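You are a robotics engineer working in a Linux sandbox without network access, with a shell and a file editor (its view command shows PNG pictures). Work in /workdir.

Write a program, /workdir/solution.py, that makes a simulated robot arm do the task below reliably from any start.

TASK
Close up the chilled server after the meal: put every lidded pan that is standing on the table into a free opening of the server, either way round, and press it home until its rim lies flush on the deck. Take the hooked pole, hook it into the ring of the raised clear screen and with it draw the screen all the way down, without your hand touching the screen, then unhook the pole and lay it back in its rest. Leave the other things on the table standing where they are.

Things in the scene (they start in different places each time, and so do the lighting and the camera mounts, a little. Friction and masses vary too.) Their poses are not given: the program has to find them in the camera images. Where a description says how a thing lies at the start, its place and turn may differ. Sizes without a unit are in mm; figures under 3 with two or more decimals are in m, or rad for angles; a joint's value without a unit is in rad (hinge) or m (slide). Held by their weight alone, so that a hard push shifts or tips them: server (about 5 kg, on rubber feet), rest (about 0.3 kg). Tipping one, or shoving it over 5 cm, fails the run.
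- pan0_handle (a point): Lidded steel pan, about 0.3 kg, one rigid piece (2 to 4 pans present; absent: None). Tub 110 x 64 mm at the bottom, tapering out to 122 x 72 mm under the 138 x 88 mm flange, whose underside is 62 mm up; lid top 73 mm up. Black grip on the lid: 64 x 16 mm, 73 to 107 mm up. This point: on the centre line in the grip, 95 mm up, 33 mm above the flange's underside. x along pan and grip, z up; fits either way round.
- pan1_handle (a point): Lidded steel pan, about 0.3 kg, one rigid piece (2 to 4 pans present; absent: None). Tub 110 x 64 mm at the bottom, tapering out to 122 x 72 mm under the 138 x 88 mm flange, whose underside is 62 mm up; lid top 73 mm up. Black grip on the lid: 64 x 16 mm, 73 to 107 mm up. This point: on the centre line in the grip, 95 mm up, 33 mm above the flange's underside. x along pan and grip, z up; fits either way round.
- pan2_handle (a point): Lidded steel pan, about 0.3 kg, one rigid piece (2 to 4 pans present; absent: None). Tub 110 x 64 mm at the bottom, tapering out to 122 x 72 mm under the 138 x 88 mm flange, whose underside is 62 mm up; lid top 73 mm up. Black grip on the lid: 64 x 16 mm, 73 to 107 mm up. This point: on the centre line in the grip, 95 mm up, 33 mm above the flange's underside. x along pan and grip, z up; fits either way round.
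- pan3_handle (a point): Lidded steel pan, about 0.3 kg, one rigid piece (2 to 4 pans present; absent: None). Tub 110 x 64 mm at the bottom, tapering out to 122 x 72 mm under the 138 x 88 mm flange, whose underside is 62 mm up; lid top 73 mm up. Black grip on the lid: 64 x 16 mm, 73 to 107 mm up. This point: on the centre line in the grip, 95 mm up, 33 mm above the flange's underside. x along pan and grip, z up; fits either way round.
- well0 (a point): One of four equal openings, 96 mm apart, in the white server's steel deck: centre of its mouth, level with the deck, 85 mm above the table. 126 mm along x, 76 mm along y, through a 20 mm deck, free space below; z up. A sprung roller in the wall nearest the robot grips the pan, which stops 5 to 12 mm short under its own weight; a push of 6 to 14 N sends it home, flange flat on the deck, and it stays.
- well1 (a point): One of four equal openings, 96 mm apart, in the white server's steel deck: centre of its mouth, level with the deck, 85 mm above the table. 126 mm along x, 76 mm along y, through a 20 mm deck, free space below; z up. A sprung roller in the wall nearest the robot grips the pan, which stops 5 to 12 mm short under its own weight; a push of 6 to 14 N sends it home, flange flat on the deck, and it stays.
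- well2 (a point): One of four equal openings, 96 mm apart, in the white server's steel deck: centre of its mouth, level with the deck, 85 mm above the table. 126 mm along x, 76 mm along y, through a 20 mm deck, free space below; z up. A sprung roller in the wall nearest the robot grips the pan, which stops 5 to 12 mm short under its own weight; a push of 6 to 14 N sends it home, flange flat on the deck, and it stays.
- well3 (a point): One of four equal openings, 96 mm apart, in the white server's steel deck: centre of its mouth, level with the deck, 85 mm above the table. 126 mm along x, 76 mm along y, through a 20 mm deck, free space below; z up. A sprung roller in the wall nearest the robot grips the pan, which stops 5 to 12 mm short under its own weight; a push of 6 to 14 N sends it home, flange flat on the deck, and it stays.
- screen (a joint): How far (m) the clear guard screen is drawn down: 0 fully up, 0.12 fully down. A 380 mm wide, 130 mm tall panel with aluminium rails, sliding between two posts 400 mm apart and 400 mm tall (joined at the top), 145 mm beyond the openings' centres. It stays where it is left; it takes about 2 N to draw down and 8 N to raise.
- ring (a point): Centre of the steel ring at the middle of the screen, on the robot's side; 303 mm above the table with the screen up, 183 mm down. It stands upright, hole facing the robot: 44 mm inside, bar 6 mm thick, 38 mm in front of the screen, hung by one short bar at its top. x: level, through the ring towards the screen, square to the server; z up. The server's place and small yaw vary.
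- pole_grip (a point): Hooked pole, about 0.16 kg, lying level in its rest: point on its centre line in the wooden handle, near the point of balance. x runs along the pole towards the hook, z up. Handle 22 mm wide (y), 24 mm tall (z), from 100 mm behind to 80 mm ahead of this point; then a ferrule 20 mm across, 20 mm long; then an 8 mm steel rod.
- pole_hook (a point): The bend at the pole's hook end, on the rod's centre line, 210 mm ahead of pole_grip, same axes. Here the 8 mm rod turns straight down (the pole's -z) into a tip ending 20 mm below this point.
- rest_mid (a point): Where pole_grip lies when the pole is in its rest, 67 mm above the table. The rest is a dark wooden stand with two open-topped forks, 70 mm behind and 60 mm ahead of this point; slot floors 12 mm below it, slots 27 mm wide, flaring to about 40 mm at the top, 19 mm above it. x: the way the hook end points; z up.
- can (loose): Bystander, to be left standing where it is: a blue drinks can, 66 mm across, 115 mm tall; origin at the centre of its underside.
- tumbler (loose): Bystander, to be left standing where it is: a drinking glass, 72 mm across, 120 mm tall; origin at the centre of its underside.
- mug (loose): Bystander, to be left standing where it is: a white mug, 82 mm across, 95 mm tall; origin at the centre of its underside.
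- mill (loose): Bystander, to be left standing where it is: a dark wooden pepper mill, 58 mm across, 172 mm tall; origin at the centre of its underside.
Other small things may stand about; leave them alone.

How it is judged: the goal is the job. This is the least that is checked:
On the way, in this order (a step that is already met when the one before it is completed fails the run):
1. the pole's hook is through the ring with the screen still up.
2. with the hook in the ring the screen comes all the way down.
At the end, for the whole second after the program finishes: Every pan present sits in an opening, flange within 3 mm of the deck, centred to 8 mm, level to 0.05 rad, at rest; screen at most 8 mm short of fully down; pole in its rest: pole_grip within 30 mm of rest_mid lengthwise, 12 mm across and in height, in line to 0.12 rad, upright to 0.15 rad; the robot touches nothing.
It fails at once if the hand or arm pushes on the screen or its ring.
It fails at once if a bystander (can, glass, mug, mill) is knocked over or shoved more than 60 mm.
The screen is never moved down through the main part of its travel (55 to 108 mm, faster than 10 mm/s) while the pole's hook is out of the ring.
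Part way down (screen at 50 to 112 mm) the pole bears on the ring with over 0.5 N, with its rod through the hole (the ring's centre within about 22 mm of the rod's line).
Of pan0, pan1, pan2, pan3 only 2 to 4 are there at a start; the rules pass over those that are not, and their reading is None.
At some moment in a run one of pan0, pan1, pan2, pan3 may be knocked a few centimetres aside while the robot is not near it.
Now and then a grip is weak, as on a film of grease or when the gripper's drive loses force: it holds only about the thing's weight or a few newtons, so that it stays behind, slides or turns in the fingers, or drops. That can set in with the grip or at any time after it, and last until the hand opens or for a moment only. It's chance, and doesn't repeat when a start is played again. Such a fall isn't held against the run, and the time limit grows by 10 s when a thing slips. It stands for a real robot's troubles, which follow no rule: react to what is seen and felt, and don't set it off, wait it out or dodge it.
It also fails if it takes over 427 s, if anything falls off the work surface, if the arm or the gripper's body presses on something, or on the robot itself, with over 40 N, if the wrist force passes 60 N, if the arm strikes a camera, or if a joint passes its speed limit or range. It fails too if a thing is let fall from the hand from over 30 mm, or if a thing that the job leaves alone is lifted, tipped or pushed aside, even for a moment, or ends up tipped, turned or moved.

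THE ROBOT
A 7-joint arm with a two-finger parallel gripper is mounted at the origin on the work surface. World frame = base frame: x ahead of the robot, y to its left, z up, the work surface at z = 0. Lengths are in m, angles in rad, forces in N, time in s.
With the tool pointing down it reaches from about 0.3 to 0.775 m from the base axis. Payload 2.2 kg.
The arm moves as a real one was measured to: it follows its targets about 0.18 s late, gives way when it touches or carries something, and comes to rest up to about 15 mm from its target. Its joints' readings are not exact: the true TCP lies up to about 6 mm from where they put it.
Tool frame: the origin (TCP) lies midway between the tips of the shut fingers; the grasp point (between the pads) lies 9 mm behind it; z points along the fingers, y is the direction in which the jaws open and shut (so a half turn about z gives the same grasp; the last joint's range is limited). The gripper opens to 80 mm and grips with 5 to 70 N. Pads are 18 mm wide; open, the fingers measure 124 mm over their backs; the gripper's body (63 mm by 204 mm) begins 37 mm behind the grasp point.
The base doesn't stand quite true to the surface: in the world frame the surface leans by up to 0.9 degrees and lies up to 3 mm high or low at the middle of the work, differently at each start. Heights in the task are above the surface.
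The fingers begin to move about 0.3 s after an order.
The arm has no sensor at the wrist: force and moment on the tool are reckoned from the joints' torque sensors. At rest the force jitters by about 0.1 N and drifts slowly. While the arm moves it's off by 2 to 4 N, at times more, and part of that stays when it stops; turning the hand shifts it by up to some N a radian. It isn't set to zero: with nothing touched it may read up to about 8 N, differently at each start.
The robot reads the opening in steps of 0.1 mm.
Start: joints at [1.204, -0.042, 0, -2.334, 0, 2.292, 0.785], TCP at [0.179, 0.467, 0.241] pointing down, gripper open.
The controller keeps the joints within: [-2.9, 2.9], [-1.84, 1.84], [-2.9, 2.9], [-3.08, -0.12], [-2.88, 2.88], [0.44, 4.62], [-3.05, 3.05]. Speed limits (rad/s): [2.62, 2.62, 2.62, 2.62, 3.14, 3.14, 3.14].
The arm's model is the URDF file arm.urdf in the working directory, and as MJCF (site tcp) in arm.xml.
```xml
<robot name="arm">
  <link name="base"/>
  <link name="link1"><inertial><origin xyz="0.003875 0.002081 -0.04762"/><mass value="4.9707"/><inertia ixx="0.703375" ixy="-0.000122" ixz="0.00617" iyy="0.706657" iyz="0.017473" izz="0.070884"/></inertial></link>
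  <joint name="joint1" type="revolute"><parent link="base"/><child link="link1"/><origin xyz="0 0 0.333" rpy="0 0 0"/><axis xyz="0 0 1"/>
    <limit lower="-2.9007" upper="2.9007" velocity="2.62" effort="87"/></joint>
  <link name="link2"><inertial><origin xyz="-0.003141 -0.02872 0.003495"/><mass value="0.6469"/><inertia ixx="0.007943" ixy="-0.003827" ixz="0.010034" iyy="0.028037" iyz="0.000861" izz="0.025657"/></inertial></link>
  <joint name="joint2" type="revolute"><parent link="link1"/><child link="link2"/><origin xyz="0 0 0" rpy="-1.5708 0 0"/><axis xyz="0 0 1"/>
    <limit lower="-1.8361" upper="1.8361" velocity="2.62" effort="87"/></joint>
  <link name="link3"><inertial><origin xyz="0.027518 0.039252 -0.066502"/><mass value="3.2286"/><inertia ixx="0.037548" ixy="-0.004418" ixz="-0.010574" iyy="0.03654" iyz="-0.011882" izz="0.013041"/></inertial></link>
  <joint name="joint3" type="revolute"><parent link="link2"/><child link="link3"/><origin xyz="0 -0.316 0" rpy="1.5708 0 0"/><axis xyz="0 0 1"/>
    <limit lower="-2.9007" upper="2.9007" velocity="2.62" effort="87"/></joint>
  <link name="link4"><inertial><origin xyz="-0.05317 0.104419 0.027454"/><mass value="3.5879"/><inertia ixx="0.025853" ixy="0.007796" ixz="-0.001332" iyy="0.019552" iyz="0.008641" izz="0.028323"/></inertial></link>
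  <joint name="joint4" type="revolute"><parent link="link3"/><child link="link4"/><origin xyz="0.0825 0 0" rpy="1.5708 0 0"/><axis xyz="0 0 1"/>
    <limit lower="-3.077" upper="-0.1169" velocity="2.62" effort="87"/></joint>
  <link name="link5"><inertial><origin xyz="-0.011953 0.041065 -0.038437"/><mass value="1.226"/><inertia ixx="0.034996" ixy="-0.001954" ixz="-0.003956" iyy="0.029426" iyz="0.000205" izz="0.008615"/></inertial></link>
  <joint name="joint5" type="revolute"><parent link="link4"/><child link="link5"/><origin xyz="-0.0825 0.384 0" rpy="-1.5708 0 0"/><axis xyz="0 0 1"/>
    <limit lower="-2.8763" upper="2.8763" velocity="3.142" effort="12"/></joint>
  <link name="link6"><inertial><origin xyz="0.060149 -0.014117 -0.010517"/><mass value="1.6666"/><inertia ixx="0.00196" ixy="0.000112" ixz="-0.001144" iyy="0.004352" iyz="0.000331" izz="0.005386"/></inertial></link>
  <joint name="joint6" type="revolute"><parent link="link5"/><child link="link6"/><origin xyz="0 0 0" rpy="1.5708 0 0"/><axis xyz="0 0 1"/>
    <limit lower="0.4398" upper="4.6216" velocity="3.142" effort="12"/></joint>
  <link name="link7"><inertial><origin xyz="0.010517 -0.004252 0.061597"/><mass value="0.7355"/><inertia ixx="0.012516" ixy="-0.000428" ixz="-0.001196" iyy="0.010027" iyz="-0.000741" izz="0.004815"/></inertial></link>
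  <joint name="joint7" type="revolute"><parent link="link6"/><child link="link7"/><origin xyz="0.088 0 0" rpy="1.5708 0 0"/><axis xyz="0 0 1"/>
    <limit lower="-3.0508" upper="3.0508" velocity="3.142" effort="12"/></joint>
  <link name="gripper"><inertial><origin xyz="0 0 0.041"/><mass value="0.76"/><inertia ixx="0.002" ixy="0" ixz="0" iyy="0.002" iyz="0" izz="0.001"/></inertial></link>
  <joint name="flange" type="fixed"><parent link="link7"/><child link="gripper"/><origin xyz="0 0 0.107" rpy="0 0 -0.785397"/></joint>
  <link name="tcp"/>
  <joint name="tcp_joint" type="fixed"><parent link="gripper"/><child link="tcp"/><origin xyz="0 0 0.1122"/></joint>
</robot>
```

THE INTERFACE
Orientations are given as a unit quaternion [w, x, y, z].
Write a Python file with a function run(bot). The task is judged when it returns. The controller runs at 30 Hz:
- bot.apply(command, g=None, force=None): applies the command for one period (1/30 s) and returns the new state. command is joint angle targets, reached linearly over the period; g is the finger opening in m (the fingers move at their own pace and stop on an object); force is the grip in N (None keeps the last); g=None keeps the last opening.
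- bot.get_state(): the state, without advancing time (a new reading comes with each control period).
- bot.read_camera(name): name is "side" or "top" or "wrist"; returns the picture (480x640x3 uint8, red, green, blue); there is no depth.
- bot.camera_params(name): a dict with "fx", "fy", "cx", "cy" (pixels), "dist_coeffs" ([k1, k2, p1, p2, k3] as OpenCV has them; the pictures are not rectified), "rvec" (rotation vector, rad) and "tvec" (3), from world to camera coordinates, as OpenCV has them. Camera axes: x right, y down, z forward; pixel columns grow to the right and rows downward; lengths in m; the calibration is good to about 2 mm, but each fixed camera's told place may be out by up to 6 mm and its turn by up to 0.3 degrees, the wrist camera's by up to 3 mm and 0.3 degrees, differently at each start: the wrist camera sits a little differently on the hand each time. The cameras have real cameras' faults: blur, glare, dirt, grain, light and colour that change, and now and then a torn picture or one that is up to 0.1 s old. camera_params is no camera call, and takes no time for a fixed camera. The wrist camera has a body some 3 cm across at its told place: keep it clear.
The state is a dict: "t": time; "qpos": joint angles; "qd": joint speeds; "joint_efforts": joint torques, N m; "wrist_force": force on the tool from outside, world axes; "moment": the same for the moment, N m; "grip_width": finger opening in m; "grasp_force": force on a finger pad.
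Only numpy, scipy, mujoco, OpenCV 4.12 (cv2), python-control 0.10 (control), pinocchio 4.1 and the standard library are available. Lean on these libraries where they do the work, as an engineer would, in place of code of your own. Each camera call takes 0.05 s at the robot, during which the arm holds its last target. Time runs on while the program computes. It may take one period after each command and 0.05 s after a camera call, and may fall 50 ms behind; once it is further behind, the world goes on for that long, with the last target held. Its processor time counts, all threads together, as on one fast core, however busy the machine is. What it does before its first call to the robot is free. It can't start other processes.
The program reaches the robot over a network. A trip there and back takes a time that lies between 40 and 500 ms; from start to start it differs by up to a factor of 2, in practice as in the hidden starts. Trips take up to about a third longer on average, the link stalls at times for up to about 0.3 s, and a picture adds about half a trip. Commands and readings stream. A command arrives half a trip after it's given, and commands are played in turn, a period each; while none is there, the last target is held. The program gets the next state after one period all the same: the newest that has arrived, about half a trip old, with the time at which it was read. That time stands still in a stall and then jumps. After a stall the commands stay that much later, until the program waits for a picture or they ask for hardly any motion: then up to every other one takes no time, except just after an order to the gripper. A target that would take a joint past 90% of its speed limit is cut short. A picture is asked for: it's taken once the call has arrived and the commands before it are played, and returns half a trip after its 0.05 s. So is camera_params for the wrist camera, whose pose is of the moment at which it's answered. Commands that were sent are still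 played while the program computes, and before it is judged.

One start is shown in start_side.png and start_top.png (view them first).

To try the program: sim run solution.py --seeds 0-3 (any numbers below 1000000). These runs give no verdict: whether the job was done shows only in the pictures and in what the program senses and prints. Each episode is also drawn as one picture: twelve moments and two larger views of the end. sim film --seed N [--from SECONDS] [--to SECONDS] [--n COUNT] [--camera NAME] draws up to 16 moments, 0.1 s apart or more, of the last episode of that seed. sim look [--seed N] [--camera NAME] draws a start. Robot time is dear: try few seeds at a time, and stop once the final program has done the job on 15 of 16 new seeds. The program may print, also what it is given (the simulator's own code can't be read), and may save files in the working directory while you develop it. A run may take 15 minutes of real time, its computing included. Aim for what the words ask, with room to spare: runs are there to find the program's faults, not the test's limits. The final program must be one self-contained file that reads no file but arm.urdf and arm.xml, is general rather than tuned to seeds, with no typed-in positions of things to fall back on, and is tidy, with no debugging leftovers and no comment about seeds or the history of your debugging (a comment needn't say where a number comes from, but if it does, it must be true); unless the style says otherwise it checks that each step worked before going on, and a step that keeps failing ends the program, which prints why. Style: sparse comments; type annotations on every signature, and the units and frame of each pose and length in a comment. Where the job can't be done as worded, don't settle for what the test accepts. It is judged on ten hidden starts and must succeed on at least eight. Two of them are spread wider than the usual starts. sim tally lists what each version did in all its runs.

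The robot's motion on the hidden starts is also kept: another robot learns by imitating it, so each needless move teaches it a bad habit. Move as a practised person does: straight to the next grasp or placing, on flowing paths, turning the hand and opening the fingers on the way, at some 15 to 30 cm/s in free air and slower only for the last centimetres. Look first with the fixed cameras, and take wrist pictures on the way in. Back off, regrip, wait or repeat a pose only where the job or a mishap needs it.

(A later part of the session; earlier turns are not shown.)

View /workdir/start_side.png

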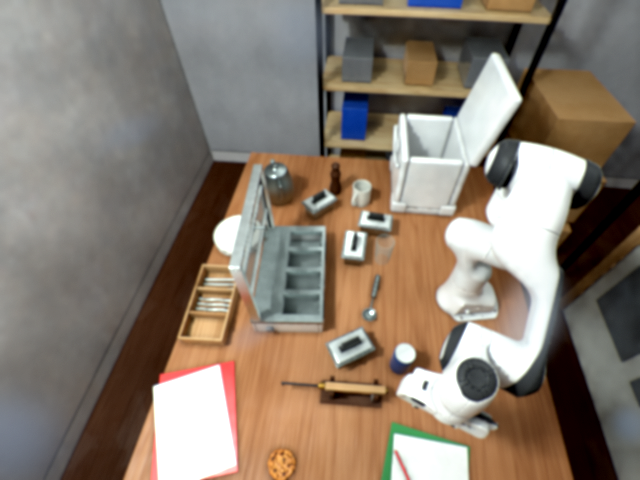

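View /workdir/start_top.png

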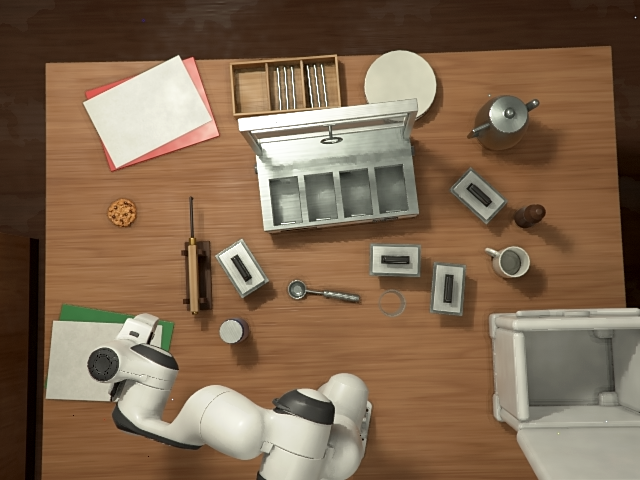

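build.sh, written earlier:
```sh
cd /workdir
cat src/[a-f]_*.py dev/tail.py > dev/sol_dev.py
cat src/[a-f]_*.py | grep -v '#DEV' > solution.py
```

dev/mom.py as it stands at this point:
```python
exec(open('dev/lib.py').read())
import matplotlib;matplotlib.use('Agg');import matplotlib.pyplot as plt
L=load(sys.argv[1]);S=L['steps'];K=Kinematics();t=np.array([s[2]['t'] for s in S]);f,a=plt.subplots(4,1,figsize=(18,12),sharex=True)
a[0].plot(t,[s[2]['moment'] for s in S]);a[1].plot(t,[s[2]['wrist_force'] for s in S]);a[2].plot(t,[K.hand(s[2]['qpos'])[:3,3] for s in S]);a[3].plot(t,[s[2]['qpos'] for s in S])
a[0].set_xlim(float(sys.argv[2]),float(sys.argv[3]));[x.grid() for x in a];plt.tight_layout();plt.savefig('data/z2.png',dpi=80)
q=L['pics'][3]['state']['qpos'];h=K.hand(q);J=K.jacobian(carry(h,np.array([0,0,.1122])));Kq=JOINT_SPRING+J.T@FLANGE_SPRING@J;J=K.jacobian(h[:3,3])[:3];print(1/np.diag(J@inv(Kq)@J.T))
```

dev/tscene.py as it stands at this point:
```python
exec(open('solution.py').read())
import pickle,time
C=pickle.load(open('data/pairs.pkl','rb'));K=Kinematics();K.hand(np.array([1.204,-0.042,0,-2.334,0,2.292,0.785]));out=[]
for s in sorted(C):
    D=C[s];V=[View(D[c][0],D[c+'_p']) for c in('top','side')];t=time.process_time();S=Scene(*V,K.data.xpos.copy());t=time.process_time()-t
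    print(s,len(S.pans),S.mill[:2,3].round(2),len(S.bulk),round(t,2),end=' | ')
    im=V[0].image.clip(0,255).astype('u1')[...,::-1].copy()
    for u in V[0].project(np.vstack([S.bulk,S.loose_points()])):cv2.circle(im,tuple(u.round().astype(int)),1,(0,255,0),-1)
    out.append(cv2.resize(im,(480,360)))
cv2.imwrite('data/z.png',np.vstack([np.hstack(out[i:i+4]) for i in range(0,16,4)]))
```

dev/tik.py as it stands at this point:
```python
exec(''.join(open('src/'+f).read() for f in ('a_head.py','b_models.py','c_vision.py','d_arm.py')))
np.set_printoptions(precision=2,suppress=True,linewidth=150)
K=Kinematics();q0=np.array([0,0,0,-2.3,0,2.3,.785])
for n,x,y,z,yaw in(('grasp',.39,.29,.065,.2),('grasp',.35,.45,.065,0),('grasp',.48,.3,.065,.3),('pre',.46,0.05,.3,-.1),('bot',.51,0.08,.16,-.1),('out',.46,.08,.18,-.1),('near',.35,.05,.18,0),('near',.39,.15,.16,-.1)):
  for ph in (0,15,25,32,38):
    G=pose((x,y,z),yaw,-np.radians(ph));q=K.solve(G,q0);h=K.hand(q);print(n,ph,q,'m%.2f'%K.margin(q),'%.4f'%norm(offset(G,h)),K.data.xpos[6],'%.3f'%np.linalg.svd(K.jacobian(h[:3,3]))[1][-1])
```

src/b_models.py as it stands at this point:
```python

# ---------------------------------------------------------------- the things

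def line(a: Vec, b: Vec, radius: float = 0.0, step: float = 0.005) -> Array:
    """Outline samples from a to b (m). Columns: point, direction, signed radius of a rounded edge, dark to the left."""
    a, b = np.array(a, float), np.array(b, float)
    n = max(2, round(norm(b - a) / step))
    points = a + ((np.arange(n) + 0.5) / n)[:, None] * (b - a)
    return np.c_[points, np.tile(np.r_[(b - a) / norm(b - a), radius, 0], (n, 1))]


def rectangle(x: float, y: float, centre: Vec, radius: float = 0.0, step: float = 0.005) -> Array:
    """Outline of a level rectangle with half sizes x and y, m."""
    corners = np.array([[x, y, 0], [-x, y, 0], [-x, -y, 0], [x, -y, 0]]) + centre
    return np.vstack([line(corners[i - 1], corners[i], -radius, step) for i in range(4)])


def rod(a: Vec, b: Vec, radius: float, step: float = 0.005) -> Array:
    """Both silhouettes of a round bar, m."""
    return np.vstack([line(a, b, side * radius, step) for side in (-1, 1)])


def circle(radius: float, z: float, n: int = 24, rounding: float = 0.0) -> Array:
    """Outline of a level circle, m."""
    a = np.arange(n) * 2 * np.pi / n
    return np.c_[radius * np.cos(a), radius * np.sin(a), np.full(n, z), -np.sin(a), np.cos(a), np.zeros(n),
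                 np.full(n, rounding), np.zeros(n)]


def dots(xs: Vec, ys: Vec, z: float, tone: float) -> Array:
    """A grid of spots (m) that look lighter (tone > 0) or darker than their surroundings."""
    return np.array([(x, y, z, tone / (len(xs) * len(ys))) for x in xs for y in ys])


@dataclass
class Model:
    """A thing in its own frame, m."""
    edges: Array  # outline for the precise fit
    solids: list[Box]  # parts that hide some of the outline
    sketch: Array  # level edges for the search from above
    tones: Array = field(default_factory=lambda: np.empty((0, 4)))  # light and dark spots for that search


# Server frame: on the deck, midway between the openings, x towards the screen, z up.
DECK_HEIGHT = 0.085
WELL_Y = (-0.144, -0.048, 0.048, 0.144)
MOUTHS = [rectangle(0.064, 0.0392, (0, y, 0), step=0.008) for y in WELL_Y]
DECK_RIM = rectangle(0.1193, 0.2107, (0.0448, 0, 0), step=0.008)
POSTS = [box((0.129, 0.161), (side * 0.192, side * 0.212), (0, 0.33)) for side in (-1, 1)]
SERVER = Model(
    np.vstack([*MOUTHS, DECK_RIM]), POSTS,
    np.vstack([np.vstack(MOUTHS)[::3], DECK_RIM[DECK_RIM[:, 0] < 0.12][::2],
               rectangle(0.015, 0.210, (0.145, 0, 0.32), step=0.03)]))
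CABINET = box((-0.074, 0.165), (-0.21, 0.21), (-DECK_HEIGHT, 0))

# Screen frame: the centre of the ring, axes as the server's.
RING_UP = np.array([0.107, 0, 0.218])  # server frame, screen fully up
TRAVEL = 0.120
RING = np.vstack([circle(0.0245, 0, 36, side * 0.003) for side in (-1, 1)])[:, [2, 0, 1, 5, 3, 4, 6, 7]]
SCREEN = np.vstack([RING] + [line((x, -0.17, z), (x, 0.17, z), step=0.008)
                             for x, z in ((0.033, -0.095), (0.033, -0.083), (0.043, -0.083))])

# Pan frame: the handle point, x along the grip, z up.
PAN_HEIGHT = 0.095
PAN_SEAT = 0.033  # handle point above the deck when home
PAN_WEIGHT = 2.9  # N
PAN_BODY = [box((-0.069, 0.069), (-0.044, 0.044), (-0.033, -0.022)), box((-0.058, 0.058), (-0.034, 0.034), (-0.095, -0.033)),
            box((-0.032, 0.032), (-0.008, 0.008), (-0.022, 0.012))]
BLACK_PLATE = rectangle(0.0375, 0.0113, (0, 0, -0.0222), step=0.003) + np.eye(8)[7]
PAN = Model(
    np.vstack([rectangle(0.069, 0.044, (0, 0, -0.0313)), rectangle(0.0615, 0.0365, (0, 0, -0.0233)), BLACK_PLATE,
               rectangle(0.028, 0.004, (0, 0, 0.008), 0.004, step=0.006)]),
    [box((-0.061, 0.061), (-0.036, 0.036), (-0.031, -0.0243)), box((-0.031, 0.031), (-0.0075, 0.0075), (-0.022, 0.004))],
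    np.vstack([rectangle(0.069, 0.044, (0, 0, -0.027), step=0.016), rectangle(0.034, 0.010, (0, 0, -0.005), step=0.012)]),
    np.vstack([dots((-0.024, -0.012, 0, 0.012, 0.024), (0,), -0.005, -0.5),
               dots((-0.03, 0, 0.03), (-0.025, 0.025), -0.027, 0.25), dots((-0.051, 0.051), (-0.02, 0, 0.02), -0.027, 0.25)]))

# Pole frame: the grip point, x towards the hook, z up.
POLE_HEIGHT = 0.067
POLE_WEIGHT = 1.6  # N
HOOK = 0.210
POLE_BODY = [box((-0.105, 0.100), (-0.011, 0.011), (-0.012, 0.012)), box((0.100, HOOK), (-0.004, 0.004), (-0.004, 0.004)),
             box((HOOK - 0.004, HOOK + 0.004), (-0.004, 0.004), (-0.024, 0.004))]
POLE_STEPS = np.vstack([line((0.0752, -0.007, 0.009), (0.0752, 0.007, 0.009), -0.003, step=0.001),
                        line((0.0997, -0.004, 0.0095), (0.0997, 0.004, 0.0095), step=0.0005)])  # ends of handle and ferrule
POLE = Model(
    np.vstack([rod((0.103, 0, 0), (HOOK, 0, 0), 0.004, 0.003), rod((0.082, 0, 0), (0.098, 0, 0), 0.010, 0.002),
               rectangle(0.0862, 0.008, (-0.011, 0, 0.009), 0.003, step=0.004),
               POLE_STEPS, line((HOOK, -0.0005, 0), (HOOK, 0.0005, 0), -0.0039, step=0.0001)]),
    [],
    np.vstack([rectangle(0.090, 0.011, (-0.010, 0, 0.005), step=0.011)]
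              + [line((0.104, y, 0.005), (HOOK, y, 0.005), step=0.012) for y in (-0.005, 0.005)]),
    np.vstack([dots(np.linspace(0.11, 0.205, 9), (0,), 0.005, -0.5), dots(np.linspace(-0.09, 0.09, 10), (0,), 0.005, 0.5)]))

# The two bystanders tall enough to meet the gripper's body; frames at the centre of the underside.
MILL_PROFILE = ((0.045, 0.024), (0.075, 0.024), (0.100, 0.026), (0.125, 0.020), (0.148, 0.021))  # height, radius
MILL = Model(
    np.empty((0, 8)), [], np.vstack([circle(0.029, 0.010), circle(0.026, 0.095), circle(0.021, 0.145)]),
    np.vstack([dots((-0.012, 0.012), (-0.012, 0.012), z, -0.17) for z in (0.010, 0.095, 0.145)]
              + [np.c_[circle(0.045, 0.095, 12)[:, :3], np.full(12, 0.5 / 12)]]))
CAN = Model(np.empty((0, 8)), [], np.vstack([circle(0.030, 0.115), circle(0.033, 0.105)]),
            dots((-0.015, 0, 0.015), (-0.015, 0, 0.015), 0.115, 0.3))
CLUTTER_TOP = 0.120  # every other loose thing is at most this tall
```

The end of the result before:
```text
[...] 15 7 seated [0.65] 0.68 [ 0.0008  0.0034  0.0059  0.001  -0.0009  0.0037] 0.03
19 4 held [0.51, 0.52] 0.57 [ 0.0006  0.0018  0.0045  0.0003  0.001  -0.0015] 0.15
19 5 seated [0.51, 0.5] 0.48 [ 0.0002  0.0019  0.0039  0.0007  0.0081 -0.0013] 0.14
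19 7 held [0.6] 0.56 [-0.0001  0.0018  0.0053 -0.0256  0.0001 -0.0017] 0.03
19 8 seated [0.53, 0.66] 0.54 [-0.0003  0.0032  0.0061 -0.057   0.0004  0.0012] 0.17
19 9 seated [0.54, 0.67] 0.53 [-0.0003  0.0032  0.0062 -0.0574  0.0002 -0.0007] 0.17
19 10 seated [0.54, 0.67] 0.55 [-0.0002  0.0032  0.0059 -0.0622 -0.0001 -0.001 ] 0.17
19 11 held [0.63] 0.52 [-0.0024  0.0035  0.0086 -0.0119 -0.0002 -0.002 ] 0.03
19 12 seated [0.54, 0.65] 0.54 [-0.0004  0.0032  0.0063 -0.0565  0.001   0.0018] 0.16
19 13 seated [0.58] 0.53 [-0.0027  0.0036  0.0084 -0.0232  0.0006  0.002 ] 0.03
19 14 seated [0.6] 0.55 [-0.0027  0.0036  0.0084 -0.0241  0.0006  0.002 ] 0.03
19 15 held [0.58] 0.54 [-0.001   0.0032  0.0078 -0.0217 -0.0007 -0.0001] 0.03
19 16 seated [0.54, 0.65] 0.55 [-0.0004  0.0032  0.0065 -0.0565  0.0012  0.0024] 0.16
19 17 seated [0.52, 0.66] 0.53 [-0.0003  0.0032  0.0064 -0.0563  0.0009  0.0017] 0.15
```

```bash
cd /workdir; cat > dev/cal4.py <<'E'
exec(open('dev/lib.py').read())
from scipy.optimize import least_squares
items=[]
for s in (0,8,11,15,19):
    L=load(s);S=[f for f in L['fits'] if f[0]=='server'][0][2]
    for f in L['fits']:
        p=L['pics'][f[1]]
        if s==19 and 8<f[1]<17:continue
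        if f[0] in('held','seated') and (p['width']<.02 or p['width']>.06):
            old=inv(p['hand'])@f[2];yaw=round(yaw_of(old)/(np.pi/2))*np.pi/2;P=p['hand']@pose(old[:3,3],yaw)
        elif f[0].startswith('pan') or f[0].startswith('standing') and f[1] in(2,5):
            l=inv(S)@f[2];P=S@pose(l[:3,3],yaw_of(l))
        else:continue
        v=view_of(p);P=best_fit(v,PAN.edges[:-22],[P@shifted(x) for x in product(spread(.003,.001),spread(.003,.001),spread(.004,.002))],(.003,.003,.003,.002,.002,.01),PAN.solids).pose;items.append((v,P,s,f[1]))
def model(d):
    return np.vstack([rectangle(.069,.044,(0,0,-.0313)),rectangle(d[0],d[1],(0,0,d[2]),step=.00503),rectangle(d[3],d[4],(0,0,d[5]),step=.00303),rectangle(d[6],d[7],(0,0,d[8]),.004,step=.00303)])
d0=np.array([.0615,.0365,-.0233,.0375,.0113,-.0222,.028,.004,.008]);n=len(d0);E0=model(d0);dE=[(model(d0+1e-6*e)-E0)[:,:3]/1e-6 for e in np.eye(n)]
d=d0.copy();P=[i[1] for i in items];P0=list(P)
for it in range(3):
    obs=[];E=E0.copy();E[:,:3]+=sum(a*b for a,b in zip(d-d0,dE))
    for (v,*_),S in zip(items,P):
        m=v.sees(carry(S,E[:,:3]),placed(S,PAN.solids));pts,px,t=v.outline(E[m],S);nn=t[:,::-1]*[-1,1];sh=np.arange(-4,4.1,.25)
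        pr=np.mean([v.sample(px[:,None]+sh[:,None]*nn[:,None]+k*t[:,None]) for k in(-2,0,2)],0);g=norm(pr[:,6:]-pr[:,:-6],axis=2);k=g.argmax(1);ok=(g.max(1)>25)&(k>0)&(k<g.shape[1]-1)
        obs.append((np.where(m)[0][ok],(px+sh[3:-3][k][:,None]*nn)[ok],nn[ok],(carry(inv(S),pts)-E[m,:3])[ok],offset(P0[len(obs)],S)))
    def res(x):
        X=E0[:,:3]+sum(a*b for a,b in zip(x[:n]*1e-3,dE))
        return np.concatenate([np.r_[((v.project(carry(S@nudge(x[n+6*j:n+6+6*j]*1e-3),X[i]+o))-u)*nn).sum(1),np.tile((x[n+6*j:n+6+6*j]+1e3*dr)[3:5]*.08,8)] for j,((v,*_),S,(i,u,nn,o,dr)) in enumerate(zip(items,P,obs))]+[x*.03])
    r=least_squares(res,np.r_[(d-d0)*1e3,np.zeros(6*len(P))],loss='cauchy',f_scale=.6,max_nfev=25);d=d0+r.x[:n]*1e-3;P=[S@nudge(r.x[n+6*j:n+6+6*j]*1e-3) for j,S in enumerate(P)];print(d,np.median(abs(r.fun)))
out=[]
for (v,_,s,i),S in zip(items,P):
    if (s,i) in((11,3),(19,7),(19,8),(11,7),(15,4),(19,6)):
        x,y,k=165,135,2.2;im=v.image[y:y+265,x:x+300,::-1];im=cv2.resize((255*(im/255)**.6).astype('u1'),None,fx=k,fy=k,interpolation=2)
        for u in v.outline(E[v.sees(carry(S,E[:,:3]),placed(S,PAN.solids))],S)[1]:cv2.circle(im,tuple(((u-[x,y]+.5)*k-.5).round().astype(int)),1,(0,255,0),-1)
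        out.append(im)
cv2.imwrite('data/z.png',np.vstack([np.hstack(out[:3]),np.hstack(out[3:])]))
E
python dev/cal4.py
```

View /workdir/data/z.png

```text
[ 0.0606  0.0354 -0.023   0.0381  0.0113 -0.0228  0.0284  0.004   0.0062] 0.253190014693204
[ 0.0605  0.0352 -0.0227  0.038   0.0113 -0.0231  0.0285  0.0041  0.0059] 0.259517388745483
[ 0.0605  0.0352 -0.0227  0.0379  0.0113 -0.0233  0.0284  0.0041  0.0058] 0.25524716733434005
```

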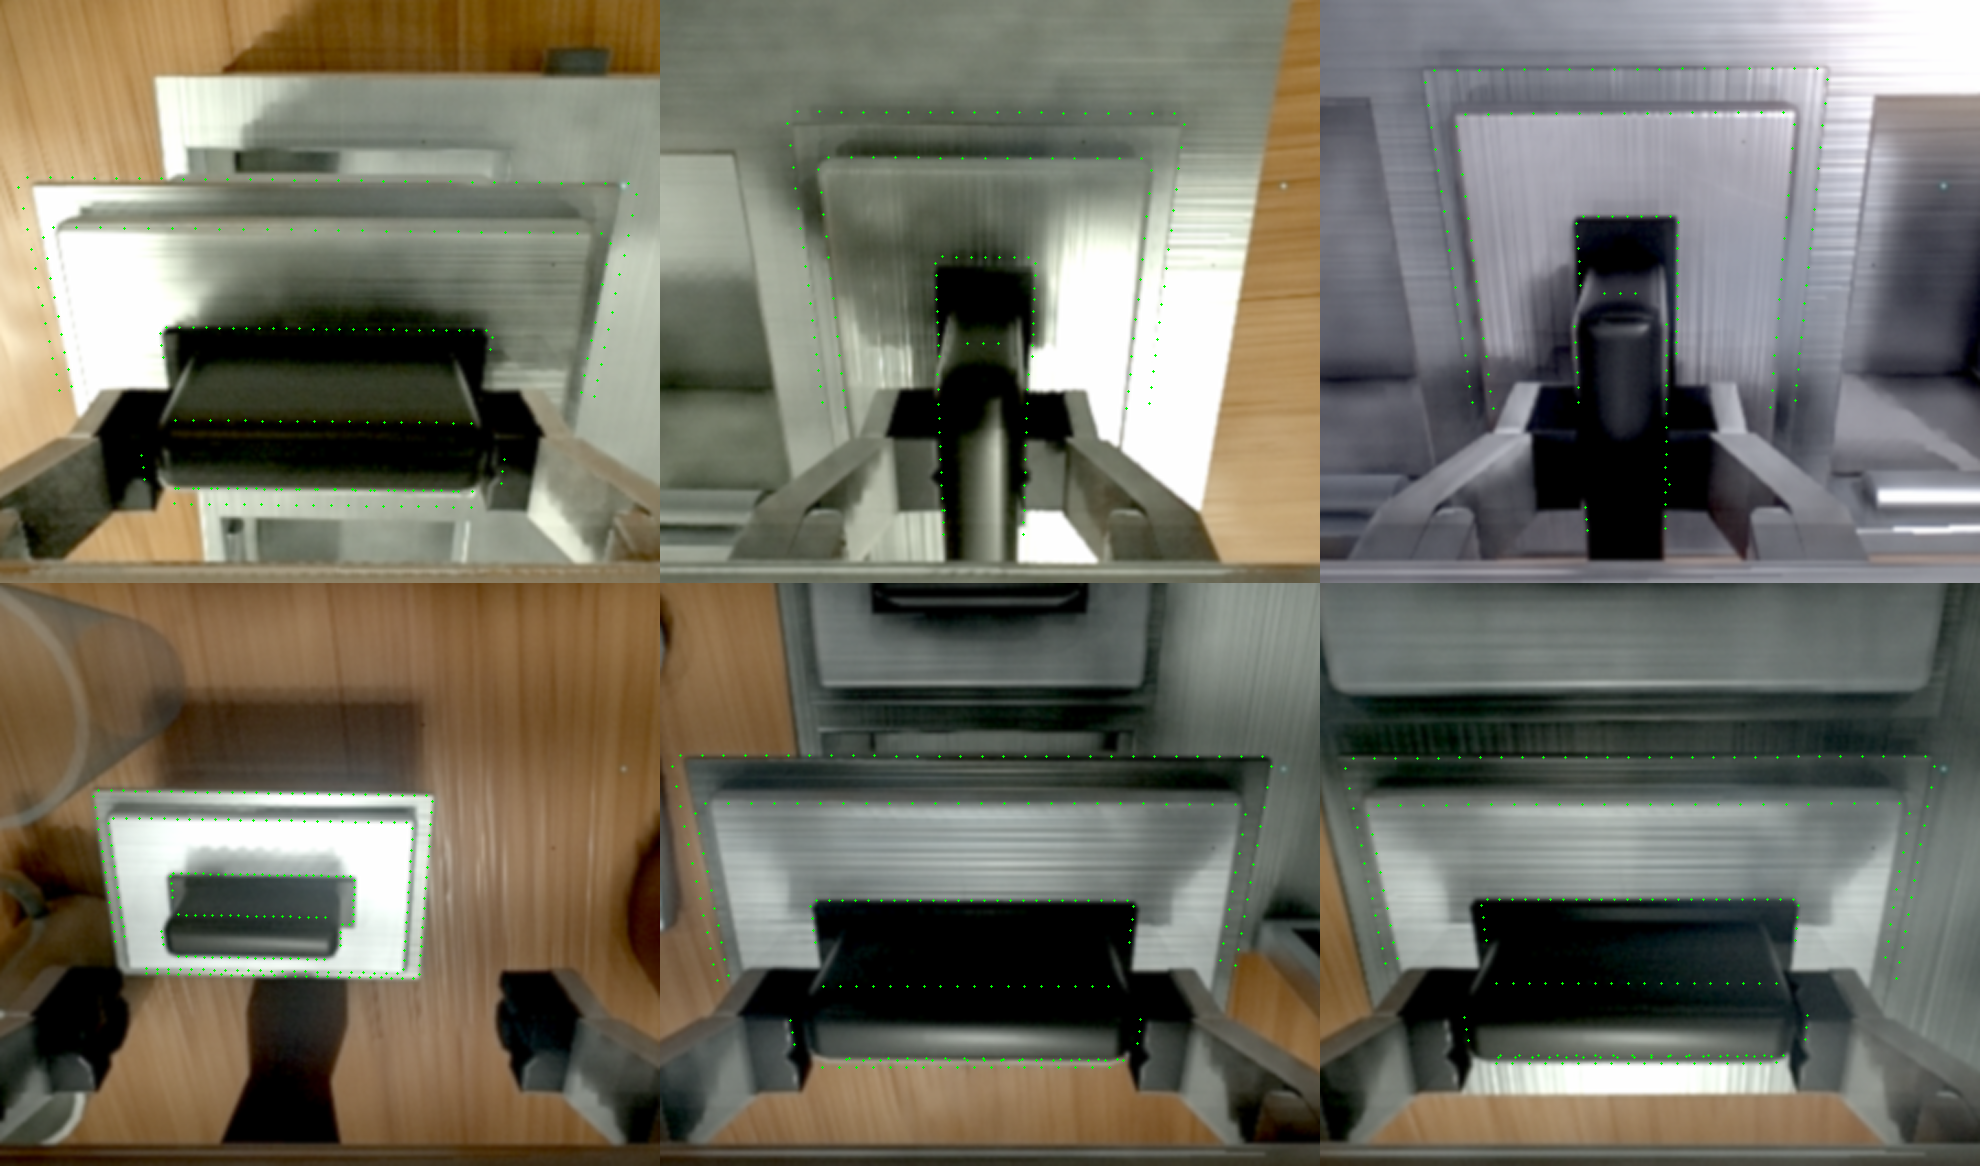

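```bash
cd /workdir; python - <<'E'
exec(open('dev/rep.py').read())
B='b_models.py'
rep(B,"0.0375, 0.0113, (0, 0, -0.0222)","0.038, 0.0113, (0, 0, -0.0228)");rep(B,"0.0615, 0.0365, (0, 0, -0.0233)","0.0608, 0.0356, (0, 0, -0.023)")
rep(B,"box((-0.061, 0.061), (-0.036, 0.036)","box((-0.060, 0.060), (-0.035, 0.035)");rep(B,"(0, 0, 0.008), 0.004","(0, 0, 0.007), 0.004");rep(B,"(-0.022, 0.004))]","(-0.022, 0.003))]")
E
sh build.sh; cat > dev/t5.py <<'E'
exec(open('dev/lib.py').read())
out=[]
for s,i in((11,3),(11,7),(15,4),(19,4),(19,7),(19,8)):
    L=load(s);p=L['pics'][i];f=[f for f in L['fits'] if f[1]==i][0];old=inv(p['hand'])@f[2];yaw=round(yaw_of(old)/(np.pi/2))*np.pi/2;v=view_of(p)
    G=np.array([p['hand']@pose(np.add(x,[round(old[0,3]/.012)*.012,0,.004]),yaw) for x in product(spread(.006,.0005),spread(.004,.0005),spread(.007,.001))])
    E=PAN.edges[v.sees(carry(G[0],PAN.edges[:,:3]),placed(G[0],PAN.solids))];sc=v.match(E,G);S=G[sc.argmax()]
    r=fit(v,PAN.edges,S,(.002,.002,.002,.005,.005,.008),PAN.solids,reach=2.5);print(s,i,sc.max(),offset(p['hand']@pose(yaw=yaw),S)[:3],r.support,offset(p['hand']@pose(yaw=yaw),r.pose))
    x,y,k=165,135,2.2;im=v.image[y:y+265,x:x+300,::-1];im=cv2.resize((255*(im/255)**.6).astype('u1'),None,fx=k,fy=k,interpolation=2)
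    for u in v.outline(E,r.pose)[1]:cv2.circle(im,tuple(((u-[x,y]+.5)*k-.5).round().astype(int)),1,(0,255,0),-1)
    out.append(im)
cv2.imwrite('data/z.png',np.vstack([np.hstack(out[:3]),np.hstack(out[3:])]))
E
python dev/t5.py
```

View /workdir/data/z.png

```text
11 3 0.865605674030969 [ 0.0005 -0.0005  0.008 ] 0.40009213991932635 [ 0.0009 -0.0008  0.0068  0.0002 -0.0006 -0.0013]
11 7 0.895576401797213 [-0.012  -0.0005  0.006 ] 0.6608680000894103 [-0.012  -0.0002  0.0061 -0.0005 -0.     -0.0021]
15 4 1.0169440047780467 [0.0005 0.0035 0.007 ] 0.6708446544307636 [0.     0.0033 0.0062 0.0005 0.0003 0.0028]
19 4 0.8068315758867024 [0.001 0.002 0.007] 0.5817640376334711 [ 0.0005  0.0018  0.0066  0.0001 -0.0002 -0.0022]
19 7 1.0807152014470525 [-0.0015  0.0015  0.006 ] 0.5504209877805547 [-0.0009  0.0019  0.0067 -0.0001 -0.0004 -0.0033]
19 8 1.0138224414093018 [-0.002  0.002  0.007] 0.4953180083229128 [-0.0022  0.0017  0.0056 -0.0004  0.      0.0009]
```

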